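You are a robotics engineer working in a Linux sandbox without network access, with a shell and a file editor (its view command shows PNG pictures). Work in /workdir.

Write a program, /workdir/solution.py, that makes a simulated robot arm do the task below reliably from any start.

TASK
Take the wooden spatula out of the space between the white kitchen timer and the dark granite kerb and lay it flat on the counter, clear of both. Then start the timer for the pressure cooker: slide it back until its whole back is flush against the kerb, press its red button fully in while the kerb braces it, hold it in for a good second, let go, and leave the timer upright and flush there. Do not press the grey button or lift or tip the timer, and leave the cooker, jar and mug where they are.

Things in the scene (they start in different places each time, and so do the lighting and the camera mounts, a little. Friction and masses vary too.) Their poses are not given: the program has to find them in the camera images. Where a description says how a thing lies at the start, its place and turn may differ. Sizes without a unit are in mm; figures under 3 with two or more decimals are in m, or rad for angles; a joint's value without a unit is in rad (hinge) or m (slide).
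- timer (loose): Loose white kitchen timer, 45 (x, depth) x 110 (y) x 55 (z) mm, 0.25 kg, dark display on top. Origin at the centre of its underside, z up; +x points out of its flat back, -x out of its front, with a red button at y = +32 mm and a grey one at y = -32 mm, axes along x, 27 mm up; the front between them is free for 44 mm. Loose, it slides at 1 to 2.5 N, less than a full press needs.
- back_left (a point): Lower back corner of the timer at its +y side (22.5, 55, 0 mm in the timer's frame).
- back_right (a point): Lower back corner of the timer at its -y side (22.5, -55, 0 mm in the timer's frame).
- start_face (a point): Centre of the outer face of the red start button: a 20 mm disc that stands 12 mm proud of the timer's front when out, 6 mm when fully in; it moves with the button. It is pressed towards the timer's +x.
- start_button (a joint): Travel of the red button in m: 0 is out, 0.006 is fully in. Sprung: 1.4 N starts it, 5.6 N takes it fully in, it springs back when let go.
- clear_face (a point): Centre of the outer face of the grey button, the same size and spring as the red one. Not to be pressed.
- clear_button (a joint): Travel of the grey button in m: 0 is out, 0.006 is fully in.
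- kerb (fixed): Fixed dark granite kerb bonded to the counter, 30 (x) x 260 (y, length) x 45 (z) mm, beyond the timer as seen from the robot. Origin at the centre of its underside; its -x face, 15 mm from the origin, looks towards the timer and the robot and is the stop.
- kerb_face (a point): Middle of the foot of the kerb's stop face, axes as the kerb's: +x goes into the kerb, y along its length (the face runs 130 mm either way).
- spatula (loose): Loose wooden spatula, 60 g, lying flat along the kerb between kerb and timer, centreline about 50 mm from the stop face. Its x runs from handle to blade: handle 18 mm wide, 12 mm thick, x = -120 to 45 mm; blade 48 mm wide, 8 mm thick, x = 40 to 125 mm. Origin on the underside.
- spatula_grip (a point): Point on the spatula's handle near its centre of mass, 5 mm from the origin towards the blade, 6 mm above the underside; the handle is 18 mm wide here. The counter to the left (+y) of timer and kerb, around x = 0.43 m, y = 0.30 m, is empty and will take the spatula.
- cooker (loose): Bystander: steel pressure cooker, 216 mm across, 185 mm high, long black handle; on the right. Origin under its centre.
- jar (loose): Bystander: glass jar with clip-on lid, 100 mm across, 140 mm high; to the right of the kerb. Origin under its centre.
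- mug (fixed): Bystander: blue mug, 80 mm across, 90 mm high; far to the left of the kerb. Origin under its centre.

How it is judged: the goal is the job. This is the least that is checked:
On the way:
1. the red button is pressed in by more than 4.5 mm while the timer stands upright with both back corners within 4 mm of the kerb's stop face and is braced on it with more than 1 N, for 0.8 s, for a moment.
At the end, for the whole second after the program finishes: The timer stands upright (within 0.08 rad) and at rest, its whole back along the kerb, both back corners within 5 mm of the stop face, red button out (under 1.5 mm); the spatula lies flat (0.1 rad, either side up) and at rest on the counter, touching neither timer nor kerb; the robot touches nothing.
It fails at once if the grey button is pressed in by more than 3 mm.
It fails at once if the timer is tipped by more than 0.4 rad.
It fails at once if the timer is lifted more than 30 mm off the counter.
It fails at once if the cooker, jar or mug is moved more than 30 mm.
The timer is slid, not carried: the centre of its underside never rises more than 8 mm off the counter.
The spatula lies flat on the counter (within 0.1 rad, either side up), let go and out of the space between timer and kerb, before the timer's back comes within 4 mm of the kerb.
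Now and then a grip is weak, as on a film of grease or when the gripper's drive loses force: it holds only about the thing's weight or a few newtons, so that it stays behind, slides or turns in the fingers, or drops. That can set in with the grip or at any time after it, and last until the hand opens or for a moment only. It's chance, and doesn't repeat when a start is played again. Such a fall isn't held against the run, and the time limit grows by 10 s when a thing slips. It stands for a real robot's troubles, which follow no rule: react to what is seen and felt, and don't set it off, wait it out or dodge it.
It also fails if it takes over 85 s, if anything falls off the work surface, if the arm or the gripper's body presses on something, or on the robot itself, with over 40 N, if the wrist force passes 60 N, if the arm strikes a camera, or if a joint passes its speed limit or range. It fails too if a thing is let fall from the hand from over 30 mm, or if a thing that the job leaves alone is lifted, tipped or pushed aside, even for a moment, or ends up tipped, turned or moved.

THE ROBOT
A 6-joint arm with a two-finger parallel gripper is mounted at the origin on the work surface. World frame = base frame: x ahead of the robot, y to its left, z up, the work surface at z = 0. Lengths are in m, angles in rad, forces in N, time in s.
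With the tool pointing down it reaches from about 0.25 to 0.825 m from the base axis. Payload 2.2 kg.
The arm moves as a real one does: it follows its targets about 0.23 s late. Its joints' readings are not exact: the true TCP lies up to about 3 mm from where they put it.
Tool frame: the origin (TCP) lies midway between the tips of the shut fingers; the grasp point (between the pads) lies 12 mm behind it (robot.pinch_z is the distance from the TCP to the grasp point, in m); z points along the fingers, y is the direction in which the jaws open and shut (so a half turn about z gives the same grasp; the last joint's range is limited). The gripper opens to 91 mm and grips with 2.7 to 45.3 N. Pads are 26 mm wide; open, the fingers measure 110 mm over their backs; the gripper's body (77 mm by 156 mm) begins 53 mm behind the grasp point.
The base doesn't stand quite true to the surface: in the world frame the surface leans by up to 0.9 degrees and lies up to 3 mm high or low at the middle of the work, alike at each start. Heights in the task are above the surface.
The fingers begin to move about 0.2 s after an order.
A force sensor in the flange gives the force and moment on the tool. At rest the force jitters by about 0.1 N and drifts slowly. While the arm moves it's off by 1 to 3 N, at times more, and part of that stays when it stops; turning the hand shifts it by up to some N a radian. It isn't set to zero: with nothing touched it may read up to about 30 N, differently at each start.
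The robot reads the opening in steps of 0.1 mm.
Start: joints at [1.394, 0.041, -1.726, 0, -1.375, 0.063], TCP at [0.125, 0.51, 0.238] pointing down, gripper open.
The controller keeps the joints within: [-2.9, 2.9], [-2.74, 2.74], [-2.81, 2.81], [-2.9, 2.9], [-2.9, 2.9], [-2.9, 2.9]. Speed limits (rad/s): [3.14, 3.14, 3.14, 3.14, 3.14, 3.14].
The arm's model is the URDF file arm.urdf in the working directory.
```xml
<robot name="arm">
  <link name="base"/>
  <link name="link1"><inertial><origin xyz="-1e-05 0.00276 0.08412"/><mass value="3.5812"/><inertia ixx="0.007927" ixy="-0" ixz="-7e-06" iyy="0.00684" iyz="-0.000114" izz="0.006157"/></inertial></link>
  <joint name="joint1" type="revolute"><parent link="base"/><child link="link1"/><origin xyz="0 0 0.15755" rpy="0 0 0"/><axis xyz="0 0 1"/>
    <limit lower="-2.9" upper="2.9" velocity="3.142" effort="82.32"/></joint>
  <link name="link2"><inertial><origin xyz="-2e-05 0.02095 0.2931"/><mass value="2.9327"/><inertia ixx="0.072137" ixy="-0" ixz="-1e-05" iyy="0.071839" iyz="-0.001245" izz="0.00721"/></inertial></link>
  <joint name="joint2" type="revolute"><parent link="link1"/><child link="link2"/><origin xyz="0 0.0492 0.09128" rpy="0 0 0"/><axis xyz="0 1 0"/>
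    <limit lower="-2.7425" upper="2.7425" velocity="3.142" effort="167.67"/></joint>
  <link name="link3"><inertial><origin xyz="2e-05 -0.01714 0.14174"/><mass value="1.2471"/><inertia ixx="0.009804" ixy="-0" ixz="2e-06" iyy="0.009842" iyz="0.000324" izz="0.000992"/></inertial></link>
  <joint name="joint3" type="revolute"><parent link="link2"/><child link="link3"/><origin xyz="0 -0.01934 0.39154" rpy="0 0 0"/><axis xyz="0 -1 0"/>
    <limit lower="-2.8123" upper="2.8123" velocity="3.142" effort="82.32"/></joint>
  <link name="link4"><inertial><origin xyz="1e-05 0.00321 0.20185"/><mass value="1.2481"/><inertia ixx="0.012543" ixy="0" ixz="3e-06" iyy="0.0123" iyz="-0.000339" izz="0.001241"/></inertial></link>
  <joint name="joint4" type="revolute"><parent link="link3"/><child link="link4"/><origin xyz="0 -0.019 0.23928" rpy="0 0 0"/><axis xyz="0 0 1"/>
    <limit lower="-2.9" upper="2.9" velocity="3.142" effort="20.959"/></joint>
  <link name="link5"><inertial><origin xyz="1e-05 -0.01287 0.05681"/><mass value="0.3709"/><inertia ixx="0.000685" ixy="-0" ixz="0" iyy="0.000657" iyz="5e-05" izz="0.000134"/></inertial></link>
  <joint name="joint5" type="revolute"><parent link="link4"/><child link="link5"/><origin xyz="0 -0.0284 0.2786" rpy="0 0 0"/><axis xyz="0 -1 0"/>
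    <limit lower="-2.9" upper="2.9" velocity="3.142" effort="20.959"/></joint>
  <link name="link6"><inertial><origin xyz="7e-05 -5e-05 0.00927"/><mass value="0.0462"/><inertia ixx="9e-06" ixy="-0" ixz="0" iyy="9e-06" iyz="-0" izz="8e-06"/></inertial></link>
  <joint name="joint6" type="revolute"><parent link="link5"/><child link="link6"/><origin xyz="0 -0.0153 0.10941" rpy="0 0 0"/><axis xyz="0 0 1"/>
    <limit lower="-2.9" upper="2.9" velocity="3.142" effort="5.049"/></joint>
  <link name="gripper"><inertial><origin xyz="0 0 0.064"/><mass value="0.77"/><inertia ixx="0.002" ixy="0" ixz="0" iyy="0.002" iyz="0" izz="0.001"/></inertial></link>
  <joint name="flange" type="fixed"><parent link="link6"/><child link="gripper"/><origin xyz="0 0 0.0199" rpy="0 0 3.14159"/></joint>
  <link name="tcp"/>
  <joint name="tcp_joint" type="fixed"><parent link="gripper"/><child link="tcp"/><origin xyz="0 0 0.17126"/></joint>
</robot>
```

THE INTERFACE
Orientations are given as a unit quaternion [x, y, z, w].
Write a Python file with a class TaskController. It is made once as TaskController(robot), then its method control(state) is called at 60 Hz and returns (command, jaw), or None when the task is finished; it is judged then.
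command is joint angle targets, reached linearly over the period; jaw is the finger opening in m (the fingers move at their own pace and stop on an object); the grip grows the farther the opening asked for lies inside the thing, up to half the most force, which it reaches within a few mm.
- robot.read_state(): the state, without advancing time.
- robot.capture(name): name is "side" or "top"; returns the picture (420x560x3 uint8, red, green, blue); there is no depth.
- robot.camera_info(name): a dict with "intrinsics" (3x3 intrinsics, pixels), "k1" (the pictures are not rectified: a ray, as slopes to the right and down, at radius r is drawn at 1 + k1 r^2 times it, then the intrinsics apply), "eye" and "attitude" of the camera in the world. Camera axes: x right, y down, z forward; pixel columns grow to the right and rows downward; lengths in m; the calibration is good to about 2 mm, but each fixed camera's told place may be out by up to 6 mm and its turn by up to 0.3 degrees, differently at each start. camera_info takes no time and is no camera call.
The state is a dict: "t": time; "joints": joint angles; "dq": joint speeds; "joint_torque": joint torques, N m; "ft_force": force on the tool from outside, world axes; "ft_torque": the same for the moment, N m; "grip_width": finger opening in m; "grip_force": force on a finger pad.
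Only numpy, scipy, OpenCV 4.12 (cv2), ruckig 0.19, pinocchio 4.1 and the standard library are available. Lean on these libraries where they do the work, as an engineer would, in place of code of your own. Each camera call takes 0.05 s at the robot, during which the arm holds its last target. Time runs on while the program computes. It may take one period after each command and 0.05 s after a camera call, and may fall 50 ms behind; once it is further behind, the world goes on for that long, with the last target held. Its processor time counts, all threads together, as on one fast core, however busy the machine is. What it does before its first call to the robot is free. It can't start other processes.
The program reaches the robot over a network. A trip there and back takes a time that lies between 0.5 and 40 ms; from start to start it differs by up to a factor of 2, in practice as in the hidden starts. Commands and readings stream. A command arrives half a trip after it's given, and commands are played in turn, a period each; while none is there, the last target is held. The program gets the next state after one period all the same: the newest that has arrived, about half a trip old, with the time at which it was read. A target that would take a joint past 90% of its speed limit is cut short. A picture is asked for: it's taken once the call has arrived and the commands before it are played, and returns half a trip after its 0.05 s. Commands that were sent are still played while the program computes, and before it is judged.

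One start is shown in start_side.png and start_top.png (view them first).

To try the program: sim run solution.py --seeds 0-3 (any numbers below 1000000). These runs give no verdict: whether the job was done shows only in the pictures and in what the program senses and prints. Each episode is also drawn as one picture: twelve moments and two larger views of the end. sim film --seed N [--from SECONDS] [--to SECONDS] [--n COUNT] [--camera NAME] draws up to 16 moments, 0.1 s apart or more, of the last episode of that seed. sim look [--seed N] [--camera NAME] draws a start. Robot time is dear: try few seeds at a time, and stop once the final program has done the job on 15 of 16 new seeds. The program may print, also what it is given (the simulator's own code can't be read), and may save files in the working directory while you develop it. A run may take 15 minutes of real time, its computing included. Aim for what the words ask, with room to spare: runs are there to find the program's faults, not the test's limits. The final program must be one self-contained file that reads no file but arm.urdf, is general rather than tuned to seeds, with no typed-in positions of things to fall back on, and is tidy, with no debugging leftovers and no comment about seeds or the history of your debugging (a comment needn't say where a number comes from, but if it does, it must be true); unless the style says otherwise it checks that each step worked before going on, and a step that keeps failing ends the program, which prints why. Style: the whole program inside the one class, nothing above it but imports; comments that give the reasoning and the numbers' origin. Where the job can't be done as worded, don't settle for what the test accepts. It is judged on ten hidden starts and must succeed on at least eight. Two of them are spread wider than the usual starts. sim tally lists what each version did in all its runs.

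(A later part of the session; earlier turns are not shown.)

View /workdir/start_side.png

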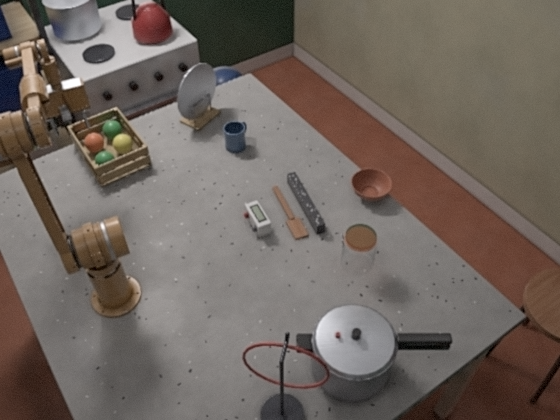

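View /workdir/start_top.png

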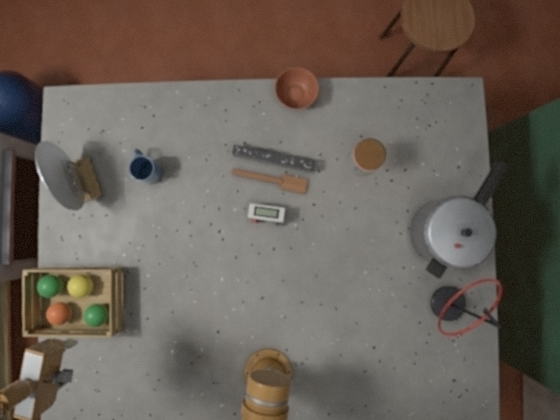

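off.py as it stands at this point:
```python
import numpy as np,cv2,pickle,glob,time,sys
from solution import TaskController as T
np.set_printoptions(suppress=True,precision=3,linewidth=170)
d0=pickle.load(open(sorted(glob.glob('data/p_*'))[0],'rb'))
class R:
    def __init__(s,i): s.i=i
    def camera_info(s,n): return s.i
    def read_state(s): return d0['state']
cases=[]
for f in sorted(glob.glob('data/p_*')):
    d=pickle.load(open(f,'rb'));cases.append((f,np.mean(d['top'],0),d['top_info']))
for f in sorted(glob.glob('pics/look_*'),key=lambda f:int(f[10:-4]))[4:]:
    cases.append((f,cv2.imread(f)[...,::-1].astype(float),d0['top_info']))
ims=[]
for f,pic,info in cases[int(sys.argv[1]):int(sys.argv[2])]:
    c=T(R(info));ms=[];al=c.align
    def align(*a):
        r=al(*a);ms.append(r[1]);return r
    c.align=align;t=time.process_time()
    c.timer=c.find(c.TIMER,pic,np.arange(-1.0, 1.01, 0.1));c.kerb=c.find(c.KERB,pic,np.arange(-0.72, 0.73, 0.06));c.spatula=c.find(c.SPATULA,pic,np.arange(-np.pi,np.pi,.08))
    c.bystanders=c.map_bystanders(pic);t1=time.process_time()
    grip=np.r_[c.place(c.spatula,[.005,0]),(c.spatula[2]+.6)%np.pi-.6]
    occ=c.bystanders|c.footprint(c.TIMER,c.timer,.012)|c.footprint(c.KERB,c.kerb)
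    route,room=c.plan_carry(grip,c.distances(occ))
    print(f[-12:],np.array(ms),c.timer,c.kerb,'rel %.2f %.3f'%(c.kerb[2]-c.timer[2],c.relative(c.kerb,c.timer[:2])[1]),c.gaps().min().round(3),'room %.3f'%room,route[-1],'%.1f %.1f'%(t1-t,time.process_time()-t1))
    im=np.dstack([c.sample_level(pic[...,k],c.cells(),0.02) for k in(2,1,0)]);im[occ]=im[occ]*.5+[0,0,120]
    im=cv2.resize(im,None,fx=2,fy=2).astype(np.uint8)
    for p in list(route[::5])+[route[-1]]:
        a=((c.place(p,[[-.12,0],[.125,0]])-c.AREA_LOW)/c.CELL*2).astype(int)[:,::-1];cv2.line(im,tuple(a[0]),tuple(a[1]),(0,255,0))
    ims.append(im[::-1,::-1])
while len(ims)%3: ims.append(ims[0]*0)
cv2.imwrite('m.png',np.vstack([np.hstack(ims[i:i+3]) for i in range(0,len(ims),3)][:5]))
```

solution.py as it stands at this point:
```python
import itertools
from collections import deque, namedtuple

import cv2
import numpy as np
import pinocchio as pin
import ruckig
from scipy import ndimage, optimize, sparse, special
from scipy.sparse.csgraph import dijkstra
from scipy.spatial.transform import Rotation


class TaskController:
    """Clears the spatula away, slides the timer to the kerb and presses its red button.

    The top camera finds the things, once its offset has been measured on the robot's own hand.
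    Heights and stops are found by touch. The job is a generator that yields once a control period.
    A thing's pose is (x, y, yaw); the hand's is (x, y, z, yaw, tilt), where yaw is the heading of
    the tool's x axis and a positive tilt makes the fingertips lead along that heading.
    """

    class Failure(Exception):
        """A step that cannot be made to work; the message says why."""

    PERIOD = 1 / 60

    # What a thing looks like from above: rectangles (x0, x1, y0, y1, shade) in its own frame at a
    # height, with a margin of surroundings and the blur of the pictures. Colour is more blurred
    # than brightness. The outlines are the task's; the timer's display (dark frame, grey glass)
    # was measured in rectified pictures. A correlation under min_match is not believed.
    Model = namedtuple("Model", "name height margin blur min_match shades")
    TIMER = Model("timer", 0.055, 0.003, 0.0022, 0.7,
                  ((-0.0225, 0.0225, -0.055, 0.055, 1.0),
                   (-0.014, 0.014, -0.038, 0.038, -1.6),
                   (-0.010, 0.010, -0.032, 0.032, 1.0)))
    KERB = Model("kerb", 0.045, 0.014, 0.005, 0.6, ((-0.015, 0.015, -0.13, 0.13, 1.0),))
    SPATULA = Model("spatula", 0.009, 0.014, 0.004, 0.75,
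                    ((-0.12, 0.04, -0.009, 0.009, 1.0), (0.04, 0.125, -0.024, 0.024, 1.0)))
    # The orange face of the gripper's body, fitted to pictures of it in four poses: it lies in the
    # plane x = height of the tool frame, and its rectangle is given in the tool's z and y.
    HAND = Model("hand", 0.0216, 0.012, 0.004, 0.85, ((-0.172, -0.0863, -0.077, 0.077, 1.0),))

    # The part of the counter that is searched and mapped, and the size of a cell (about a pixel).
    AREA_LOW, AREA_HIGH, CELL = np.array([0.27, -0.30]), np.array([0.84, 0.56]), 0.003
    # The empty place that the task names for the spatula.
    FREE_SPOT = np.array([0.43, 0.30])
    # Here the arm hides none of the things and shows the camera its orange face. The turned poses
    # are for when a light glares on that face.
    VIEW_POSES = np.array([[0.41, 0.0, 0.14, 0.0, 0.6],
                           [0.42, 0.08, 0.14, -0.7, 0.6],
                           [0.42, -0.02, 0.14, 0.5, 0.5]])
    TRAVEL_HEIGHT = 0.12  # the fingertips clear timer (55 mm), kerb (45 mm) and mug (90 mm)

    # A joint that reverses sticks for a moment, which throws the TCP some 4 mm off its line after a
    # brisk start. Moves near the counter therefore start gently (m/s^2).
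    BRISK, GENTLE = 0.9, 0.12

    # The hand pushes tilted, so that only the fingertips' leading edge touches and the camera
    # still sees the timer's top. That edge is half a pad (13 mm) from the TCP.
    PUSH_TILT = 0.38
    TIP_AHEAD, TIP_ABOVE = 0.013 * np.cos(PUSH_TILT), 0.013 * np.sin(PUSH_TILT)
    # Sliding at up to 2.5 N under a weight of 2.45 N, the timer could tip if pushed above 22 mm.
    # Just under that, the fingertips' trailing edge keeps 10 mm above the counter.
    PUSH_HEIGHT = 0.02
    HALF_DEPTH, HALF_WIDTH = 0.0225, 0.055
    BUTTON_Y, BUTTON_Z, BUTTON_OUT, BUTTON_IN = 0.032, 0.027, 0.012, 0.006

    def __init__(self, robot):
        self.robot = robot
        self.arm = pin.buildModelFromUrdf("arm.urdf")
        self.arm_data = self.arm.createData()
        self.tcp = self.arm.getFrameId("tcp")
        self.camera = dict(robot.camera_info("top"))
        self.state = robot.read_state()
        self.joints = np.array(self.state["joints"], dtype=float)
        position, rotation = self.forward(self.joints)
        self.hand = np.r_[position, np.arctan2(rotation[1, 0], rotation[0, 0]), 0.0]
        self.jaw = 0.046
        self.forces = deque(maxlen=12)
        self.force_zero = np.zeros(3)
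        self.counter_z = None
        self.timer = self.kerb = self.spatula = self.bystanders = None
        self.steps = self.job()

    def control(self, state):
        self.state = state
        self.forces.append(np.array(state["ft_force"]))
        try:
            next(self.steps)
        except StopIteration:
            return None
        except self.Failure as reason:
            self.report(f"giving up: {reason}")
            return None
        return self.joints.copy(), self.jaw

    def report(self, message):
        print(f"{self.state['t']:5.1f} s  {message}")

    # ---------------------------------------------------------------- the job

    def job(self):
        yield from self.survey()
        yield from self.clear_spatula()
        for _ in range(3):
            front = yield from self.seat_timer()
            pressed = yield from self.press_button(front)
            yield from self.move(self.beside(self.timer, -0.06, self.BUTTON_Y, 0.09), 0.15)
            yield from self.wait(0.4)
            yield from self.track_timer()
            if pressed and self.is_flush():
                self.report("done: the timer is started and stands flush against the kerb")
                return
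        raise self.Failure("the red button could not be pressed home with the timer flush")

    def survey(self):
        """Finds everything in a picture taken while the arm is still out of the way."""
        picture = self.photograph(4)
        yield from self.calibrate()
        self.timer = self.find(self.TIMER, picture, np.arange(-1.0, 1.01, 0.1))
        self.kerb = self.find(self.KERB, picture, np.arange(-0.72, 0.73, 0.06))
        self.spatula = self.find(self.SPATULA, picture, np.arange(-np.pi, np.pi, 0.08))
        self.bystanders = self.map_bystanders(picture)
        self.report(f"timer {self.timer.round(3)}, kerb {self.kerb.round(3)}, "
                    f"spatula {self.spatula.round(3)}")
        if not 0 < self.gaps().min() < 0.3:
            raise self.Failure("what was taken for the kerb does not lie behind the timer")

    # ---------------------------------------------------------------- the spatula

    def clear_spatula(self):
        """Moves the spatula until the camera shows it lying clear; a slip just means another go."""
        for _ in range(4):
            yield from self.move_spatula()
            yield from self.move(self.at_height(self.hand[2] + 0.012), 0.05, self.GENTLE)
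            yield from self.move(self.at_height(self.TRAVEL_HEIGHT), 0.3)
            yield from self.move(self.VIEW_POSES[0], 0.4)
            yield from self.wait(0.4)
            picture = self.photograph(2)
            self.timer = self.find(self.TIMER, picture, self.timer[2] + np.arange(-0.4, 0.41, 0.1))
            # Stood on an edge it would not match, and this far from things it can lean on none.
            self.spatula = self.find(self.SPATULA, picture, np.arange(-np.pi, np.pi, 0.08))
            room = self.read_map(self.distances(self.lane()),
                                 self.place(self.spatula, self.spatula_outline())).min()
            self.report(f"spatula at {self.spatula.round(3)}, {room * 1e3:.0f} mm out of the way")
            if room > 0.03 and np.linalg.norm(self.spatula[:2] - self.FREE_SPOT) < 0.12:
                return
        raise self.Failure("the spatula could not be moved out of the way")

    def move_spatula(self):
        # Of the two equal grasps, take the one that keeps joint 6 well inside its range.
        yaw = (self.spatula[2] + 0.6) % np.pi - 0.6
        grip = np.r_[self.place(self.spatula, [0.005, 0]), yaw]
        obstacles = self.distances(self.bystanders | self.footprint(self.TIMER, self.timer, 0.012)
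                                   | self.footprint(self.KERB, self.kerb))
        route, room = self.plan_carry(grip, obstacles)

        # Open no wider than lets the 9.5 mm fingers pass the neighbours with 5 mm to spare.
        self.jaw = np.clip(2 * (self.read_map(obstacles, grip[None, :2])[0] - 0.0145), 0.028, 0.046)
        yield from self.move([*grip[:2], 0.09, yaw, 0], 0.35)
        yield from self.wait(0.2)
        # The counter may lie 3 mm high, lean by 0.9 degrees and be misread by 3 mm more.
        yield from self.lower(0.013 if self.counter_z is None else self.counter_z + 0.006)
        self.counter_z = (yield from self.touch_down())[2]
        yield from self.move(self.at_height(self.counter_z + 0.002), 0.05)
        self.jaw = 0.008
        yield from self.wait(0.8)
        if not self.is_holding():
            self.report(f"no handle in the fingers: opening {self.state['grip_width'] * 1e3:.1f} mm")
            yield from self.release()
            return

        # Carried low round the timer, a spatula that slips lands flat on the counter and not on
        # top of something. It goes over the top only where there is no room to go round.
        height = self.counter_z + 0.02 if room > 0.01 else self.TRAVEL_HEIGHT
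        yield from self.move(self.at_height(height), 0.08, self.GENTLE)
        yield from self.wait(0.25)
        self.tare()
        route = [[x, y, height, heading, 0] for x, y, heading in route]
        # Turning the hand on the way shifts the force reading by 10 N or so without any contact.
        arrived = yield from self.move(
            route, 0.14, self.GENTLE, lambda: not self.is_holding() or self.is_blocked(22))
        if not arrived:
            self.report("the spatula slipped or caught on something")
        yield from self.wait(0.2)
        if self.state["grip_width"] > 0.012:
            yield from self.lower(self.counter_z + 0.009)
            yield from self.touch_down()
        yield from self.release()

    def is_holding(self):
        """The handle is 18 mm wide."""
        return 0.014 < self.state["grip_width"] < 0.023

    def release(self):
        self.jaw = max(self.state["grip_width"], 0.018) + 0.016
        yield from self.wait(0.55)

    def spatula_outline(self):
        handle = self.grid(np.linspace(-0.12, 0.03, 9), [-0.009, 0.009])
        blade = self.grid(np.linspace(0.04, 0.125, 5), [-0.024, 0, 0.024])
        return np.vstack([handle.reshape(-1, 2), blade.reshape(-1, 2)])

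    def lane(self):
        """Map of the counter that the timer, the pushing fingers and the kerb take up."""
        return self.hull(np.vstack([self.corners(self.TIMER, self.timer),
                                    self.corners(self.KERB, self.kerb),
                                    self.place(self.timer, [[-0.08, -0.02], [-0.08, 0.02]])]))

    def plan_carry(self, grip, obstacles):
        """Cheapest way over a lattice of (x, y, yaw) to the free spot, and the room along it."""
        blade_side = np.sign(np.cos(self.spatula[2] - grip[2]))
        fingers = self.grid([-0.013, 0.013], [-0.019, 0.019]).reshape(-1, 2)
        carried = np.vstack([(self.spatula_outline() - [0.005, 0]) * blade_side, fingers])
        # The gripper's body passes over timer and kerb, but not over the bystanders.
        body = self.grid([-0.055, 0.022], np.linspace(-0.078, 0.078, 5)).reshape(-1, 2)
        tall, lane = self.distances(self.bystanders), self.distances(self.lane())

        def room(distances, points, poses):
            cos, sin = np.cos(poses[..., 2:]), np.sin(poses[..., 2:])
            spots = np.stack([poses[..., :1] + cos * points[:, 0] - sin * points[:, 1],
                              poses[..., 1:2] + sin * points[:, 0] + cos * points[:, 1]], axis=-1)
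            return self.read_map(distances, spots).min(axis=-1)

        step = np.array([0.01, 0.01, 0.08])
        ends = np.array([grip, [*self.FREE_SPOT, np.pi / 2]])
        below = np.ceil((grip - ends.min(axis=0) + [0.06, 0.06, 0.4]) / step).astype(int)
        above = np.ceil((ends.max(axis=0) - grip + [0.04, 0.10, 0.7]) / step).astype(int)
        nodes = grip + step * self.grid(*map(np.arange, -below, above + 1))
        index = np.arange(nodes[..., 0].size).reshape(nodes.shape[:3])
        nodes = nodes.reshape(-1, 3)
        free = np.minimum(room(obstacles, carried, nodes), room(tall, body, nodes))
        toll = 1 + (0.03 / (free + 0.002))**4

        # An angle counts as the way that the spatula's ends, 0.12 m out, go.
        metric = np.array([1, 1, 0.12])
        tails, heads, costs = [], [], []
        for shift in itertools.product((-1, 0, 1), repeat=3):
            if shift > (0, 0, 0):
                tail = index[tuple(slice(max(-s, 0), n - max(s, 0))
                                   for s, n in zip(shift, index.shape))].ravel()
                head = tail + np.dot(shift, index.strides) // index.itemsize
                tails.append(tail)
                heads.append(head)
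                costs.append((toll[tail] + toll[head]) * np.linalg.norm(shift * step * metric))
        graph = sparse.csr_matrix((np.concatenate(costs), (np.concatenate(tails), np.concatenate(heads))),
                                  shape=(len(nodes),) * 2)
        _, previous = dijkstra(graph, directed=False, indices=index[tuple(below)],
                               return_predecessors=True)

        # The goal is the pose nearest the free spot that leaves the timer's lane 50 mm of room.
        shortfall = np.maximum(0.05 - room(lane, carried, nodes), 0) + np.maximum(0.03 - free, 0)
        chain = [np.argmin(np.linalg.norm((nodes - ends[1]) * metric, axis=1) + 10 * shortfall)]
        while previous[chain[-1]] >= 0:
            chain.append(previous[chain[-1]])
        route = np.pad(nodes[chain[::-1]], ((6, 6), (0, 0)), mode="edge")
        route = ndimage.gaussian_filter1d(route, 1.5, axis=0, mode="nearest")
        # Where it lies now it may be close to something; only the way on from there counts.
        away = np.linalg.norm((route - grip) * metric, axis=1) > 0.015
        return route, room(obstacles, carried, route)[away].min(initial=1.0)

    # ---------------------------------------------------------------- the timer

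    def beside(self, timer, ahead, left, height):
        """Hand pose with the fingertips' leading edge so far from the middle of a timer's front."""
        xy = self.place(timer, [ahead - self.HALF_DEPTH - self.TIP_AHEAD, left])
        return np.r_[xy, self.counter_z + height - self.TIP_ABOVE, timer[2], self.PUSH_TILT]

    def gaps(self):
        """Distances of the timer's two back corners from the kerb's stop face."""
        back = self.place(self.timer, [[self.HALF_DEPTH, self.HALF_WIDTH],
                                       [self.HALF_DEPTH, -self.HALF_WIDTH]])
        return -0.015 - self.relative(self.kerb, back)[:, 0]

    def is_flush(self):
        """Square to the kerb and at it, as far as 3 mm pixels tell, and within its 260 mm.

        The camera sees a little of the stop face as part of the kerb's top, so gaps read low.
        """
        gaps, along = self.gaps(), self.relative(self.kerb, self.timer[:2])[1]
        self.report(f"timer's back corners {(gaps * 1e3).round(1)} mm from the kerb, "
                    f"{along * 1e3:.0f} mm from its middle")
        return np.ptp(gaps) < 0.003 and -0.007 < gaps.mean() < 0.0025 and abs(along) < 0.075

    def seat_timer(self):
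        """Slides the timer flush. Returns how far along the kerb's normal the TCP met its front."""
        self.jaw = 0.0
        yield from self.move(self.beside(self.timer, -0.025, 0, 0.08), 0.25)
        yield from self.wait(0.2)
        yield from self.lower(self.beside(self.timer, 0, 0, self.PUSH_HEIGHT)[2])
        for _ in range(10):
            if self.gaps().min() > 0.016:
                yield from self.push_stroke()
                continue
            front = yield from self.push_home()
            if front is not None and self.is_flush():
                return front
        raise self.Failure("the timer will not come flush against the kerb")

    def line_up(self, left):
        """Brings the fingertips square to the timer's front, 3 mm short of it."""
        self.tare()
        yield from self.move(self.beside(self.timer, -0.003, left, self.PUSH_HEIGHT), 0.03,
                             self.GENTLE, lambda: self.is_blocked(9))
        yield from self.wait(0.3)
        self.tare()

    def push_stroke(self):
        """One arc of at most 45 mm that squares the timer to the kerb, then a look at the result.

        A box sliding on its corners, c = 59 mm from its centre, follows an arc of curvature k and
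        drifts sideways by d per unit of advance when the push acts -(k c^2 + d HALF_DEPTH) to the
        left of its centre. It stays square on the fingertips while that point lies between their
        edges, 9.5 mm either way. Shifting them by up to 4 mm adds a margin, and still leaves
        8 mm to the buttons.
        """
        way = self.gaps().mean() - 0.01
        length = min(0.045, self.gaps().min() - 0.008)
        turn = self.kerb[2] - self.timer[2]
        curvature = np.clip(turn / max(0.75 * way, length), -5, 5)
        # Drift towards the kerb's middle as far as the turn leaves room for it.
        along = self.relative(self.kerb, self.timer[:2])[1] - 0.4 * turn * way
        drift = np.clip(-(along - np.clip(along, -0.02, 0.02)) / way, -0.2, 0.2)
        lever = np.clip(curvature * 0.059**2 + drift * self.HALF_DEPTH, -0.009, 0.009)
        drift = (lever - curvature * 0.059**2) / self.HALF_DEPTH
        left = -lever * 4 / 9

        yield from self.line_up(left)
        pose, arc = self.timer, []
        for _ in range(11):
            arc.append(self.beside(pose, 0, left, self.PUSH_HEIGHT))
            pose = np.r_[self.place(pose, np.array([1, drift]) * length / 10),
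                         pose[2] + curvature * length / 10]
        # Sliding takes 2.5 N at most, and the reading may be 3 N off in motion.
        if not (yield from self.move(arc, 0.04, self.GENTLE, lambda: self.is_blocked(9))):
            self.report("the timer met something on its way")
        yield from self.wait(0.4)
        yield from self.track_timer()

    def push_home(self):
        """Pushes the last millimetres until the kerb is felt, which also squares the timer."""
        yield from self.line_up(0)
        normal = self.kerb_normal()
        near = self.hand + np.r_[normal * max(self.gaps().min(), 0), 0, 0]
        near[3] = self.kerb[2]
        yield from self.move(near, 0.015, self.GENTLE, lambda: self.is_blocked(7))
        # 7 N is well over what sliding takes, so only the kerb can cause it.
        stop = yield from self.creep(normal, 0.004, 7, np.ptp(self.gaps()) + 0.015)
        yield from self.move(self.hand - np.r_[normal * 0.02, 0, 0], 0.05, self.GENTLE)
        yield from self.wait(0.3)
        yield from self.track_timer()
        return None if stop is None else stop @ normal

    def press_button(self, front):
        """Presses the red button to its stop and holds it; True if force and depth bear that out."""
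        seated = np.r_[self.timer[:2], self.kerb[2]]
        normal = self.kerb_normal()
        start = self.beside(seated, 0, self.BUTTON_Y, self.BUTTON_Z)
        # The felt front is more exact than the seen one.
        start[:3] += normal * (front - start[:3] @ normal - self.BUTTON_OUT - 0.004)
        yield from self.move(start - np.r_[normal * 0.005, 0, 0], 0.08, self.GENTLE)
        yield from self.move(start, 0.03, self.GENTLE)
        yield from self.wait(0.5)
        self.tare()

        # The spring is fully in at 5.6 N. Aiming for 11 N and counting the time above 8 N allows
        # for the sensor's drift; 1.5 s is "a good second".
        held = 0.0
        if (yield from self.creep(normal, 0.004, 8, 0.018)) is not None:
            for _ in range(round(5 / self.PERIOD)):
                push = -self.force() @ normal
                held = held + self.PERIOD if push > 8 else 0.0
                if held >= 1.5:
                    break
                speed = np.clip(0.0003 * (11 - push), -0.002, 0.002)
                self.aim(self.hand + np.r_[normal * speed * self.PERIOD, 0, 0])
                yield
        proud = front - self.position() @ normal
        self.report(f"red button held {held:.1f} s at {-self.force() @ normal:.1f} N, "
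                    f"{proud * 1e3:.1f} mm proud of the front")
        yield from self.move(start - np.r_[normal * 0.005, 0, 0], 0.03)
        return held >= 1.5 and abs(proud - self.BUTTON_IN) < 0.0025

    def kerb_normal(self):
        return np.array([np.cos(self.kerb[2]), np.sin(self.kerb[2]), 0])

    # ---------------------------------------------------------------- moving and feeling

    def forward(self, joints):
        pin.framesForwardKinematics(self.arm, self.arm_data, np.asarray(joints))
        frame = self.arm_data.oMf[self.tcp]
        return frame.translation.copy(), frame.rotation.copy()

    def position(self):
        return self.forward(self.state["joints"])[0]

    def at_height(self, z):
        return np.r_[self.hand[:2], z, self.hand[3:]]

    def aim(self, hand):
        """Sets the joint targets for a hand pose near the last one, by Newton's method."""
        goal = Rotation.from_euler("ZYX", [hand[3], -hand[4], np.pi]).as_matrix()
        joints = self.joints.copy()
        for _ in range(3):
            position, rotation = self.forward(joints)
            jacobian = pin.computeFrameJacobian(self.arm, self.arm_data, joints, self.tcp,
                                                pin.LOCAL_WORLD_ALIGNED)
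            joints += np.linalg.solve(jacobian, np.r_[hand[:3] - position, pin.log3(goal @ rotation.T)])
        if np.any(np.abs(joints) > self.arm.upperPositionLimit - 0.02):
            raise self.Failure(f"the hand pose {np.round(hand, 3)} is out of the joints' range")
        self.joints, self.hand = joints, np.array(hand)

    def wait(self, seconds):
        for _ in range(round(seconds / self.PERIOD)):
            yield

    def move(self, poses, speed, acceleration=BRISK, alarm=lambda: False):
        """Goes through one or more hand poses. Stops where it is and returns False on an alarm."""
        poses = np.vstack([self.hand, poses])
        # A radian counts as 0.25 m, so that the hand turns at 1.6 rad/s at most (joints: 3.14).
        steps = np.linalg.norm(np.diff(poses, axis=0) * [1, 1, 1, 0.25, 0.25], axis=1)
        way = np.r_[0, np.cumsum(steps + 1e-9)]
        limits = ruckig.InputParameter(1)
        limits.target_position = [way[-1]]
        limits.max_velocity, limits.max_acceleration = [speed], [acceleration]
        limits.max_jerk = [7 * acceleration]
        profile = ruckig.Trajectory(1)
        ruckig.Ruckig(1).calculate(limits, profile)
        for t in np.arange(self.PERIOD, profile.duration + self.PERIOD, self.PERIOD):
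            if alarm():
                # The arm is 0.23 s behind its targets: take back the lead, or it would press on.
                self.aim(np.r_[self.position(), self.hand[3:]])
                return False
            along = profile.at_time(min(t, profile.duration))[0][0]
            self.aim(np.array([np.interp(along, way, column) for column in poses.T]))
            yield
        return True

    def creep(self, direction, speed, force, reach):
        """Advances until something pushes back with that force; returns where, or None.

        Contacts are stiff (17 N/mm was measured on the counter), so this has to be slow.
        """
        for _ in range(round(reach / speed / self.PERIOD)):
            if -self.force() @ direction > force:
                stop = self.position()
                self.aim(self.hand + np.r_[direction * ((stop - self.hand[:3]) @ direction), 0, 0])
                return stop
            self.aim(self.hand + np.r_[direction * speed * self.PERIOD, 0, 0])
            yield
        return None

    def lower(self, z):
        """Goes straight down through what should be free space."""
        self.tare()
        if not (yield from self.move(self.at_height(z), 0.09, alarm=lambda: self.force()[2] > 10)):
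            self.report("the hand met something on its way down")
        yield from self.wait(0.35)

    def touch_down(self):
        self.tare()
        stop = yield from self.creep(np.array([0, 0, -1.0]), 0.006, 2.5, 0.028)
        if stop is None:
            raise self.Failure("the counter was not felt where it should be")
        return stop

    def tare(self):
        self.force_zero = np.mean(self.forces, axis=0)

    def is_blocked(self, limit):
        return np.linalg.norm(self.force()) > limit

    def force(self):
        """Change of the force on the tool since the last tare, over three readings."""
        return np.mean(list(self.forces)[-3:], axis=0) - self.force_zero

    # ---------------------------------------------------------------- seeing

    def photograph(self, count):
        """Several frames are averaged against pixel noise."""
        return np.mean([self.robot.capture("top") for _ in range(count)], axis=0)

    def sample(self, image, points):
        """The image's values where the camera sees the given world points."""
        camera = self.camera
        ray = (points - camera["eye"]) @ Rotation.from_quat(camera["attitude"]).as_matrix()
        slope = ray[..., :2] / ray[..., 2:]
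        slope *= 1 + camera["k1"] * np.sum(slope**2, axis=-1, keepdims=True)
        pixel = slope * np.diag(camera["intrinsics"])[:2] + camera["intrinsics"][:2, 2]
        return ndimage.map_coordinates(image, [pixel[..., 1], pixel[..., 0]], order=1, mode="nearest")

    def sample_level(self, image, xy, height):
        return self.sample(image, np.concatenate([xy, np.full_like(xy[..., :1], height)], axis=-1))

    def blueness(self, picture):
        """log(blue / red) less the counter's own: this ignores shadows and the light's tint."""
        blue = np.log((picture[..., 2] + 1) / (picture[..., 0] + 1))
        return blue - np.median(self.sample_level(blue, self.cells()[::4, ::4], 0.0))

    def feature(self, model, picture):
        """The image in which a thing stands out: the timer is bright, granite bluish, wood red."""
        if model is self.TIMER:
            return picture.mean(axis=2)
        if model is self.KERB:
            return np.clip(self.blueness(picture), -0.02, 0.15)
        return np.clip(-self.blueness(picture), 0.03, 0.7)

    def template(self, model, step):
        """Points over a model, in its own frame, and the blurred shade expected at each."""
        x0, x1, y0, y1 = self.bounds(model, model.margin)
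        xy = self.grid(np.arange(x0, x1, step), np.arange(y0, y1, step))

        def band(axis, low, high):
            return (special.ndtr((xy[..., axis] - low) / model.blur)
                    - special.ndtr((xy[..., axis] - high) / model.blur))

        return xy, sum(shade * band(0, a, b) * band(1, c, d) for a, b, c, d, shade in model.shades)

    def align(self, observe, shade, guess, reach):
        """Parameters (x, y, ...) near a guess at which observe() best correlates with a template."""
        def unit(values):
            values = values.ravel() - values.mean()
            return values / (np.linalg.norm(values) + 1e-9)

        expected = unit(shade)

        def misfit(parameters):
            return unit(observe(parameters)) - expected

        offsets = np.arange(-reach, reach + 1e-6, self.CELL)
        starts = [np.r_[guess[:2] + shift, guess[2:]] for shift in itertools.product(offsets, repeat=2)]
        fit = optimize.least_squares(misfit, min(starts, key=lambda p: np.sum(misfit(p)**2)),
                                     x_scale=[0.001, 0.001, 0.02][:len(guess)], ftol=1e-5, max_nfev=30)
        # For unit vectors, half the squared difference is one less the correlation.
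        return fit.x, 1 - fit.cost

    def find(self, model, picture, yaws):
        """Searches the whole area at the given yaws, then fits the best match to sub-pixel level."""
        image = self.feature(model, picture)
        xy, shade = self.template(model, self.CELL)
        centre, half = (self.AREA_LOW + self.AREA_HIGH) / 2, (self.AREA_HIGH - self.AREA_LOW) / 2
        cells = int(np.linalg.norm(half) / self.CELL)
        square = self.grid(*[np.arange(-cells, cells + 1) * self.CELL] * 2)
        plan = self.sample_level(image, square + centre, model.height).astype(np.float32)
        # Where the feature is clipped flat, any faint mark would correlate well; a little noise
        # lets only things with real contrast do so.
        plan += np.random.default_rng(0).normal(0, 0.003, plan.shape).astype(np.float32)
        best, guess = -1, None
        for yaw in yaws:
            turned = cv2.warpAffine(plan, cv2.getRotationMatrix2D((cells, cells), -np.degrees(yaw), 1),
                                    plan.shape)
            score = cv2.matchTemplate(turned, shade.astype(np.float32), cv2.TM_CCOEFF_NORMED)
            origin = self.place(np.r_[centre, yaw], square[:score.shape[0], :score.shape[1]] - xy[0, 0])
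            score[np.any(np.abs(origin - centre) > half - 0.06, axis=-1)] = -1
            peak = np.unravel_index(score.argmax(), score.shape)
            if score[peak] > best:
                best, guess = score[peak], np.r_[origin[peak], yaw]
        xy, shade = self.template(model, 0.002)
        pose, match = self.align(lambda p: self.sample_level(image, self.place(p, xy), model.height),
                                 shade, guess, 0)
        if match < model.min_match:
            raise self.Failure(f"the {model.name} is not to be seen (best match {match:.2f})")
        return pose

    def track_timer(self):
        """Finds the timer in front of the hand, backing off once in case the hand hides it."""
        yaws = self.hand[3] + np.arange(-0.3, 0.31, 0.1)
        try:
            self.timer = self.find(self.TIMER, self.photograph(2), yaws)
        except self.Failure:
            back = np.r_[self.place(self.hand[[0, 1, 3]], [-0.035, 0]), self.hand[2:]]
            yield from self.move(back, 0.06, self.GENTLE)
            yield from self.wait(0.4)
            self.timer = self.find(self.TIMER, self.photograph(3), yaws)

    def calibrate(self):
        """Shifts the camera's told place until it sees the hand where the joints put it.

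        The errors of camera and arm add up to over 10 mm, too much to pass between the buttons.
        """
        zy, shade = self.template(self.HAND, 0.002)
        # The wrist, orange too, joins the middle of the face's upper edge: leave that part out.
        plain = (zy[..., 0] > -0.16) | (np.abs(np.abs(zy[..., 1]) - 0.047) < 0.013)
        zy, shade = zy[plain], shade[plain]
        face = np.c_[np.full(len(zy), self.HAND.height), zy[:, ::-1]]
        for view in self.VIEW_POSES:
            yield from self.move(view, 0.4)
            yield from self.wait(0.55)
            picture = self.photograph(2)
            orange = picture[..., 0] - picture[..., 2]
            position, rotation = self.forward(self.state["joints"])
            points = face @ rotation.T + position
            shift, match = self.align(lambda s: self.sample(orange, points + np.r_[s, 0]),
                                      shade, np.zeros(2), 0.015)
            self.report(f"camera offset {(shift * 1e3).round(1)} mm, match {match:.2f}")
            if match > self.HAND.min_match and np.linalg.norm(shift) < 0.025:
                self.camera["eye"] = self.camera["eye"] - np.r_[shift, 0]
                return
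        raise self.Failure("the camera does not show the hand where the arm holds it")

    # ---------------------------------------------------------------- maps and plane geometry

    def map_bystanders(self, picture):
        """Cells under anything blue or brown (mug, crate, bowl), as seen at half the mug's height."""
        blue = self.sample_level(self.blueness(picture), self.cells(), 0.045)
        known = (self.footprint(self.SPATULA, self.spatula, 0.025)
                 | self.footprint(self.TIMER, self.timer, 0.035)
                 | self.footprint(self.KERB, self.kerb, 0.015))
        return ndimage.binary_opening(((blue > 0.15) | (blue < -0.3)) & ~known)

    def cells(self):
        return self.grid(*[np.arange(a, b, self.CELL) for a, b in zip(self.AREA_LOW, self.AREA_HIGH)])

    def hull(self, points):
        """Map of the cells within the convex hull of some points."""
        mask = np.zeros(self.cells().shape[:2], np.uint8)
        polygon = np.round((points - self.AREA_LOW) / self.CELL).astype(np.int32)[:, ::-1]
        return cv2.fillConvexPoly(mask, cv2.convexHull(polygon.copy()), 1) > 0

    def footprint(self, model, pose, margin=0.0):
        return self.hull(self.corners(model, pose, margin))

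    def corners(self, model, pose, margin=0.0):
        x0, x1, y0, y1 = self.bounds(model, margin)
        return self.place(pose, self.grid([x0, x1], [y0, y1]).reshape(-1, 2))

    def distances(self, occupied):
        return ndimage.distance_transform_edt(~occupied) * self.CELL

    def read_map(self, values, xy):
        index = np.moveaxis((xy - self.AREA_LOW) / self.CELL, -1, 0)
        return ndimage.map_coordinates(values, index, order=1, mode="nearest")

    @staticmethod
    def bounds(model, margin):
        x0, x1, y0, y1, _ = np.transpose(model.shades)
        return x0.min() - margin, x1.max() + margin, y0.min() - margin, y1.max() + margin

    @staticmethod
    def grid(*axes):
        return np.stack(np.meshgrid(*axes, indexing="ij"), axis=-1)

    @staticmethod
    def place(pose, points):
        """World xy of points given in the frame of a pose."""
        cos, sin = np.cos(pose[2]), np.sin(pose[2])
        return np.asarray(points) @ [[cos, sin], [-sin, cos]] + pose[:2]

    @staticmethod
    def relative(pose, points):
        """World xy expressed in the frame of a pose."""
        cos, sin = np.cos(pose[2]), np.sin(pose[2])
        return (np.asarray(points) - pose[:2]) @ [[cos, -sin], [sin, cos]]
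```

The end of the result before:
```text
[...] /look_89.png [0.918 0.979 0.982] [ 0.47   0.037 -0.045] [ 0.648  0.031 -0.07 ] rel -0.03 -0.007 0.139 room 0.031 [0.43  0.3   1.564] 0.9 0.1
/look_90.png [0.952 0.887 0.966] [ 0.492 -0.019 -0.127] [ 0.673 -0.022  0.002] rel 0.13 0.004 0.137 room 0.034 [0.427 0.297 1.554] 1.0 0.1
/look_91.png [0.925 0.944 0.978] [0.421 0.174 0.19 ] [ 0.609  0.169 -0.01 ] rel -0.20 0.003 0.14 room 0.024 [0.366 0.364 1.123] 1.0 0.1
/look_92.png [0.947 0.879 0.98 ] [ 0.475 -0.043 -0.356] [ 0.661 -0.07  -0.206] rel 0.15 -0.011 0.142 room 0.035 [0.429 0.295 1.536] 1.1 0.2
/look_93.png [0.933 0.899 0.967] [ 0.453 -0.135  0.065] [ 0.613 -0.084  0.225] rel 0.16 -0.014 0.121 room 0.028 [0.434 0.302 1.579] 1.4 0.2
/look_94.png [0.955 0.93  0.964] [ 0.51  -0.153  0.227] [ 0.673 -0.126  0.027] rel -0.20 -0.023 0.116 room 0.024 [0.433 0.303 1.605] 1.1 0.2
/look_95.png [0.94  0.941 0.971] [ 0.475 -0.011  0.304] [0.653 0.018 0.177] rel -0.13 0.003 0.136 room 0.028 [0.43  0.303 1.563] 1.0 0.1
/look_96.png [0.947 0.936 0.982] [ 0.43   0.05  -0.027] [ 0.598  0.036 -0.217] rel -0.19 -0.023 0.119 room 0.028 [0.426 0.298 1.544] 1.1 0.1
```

```bash
cd /workdir; python - <<'E'
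s=open('solution.py').read()
def rep(a,b,n=1):
    global s
    assert s.count(a)==n,(a,s.count(a)); s=s.replace(a,b)
rep("np.array([0.27, -0.30]), np.array([0.84, 0.56])","np.array([0.24, -0.40]), np.array([0.86, 0.58])")
a=s.index("    def lane"); b=s.index("    def plan_carry")
s=s[:a]+'''    def lane(self):
        """Map of timer, kerb, the space between them over the kerb's length, and the fingers' way."""
        space = self.place(self.kerb, self.grid([-0.015 - self.gaps().max(), 0.015], [-0.13, 0.13]))
        fingers = self.place(self.timer, [[-0.08, -0.02], [-0.08, 0.02]])
        return (self.hull(space.reshape(-1, 2))
                | self.hull(np.vstack([self.corners(self.TIMER, self.timer), fingers])))

'''+s[b:]
rep("            yield from self.move_spatula()","            goal = yield from self.move_spatula()")
rep("room > 0.03 and np.linalg.norm(self.spatula[:2] - self.FREE_SPOT) < 0.12","room > 0.015 and np.linalg.norm(self.spatula[:2] - goal[:2]) < 0.05")
rep('''    def move_spatula(self):
''','''    def move_spatula(self):
        """One try at gripping, carrying and laying down. Returns where it was meant to go."""
''')
rep('''            yield from self.release()
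            return
''','''            yield from self.release()
            return route[-1]
''')
rep('''            yield from self.touch_down()
        yield from self.release()
''','''            yield from self.touch_down()
        yield from self.release()
        return route[-1]
''')
rep("[0.06, 0.06, 0.4]","[0.08, 0.06, 0.6]")
open('solution.py','w').write(s)
t=open('off.py').read()
t=t.replace("cases[int(sys.argv[1]):int(sys.argv[2])]","[cases[int(i)-1] for i in sys.argv[1:]]").replace("'room %.3f'%room,","'room %.3f'%room,'lane %.3f'%c.read_map(c.distances(c.lane()),c.place(route[-1]-[0,0,np.pi],c.spatula_outline())).min(),").replace("fx=2,fy=2","fx=1.7,fy=1.7").replace("CELL*2)","CELL*1.7)")
open('off.py','w').write(t)
E
OMP_NUM_THREADS=1 python off.py 17 33 43 56 58 67 74 78 91 31 37 46 52 61 73
```

View /workdir/m.png

```text
/look_17.png [0.888 0.942 0.976] [ 0.437  0.207 -0.028] [ 0.592  0.164 -0.224] rel -0.20 0.008 0.113 room 0.019 lane 0.050 [0.344 0.345 0.996] 1.3 0.2
/look_33.png [0.932 0.934 0.952] [0.467 0.15  0.353] [0.64  0.204 0.321] rel -0.03 0.003 0.142 room 0.029 lane 0.048 [0.385 0.323 1.234] 1.6 0.1
/look_43.png [0.937 0.94  0.98 ] [0.506 0.139 0.543] [0.673 0.221 0.329] rel -0.21 -0.024 0.137 room 0.029 lane 0.048 [0.392 0.313 1.532] 1.4 0.2
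/look_56.png [0.933 0.934 0.974] [ 0.443  0.168 -0.39 ] [ 0.604  0.151 -0.255] rel 0.14 -0.024 0.115 room 0.011 lane 0.046 [0.406 0.397 1.593] 1.3 0.1
/look_58.png [0.909 0.885 0.986] [ 0.484  0.2   -0.279] [ 0.656  0.163 -0.158] rel 0.12 0.010 0.131 room 0.015 lane 0.051 [0.363 0.322 1.229] 1.8 0.2
/look_67.png [0.877 0.941 0.979] [ 0.529  0.165 -0.293] [ 0.699  0.135 -0.092] rel 0.20 0.014 0.124 room 0.009 lane 0.054 [0.4   0.301 1.323] 1.7 0.2
/look_74.png [0.904 0.947 0.976] [ 0.431  0.197 -0.053] [ 0.607  0.142 -0.173] rel -0.12 0.023 0.138 room 0.012 lane 0.050 [0.375 0.348 0.795] 1.6 0.2
/look_78.png [0.93  0.964 0.978] [ 0.481  0.173 -0.237] [ 0.653  0.172 -0.103] rel 0.13 -0.017 0.127 room 0.005 lane 0.051 [0.378 0.328 1.157] 1.4 0.1
/look_91.png [0.925 0.944 0.978] [0.421 0.174 0.19 ] [ 0.609  0.169 -0.01 ] rel -0.20 0.003 0.14 room 0.026 lane 0.051 [0.376 0.364 1.043] 1.3 0.1
/look_31.png [0.92  0.945 0.933] [ 0.468 -0.165  0.138] [ 0.644 -0.151  0.133] rel -0.01 0.008 0.139 room 0.036 lane 0.217 [0.434 0.3   1.575] 1.3 0.3
/look_37.png [0.896 0.893 0.986] [ 0.454 -0.186  0.069] [ 0.625 -0.158  0.132] rel 0.06 -0.005 0.133 room 0.034 lane 0.220 [0.431 0.299 1.536] 1.3 0.2
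/look_46.png [0.917 0.961 0.982] [ 0.412 -0.188  0.213] [ 0.577 -0.157  0.289] rel 0.08 0.018 0.126 room 0.028 lane 0.218 [0.431 0.296 1.583] 1.4 0.2
/look_52.png [0.922 0.917 0.946] [ 0.507 -0.188  0.331] [ 0.674 -0.105  0.325] rel -0.01 -0.025 0.147 room 0.035 lane 0.205 [0.432 0.3   1.541] 1.4 0.3
/look_61.png [0.936 0.833 0.989] [ 0.485 -0.135 -0.035] [ 0.672 -0.14  -0.2  ] rel -0.16 -0.033 0.138 room 0.034 lane 0.174 [0.428 0.301 1.608] 1.5 0.4
/look_73.png [0.935 0.937 0.988] [ 0.438 -0.105 -0.086] [ 0.613 -0.153 -0.203] rel -0.12 0.011 0.137 room 0.033 lane 0.166 [0.43  0.297 1.597] 1.7 0.3
```

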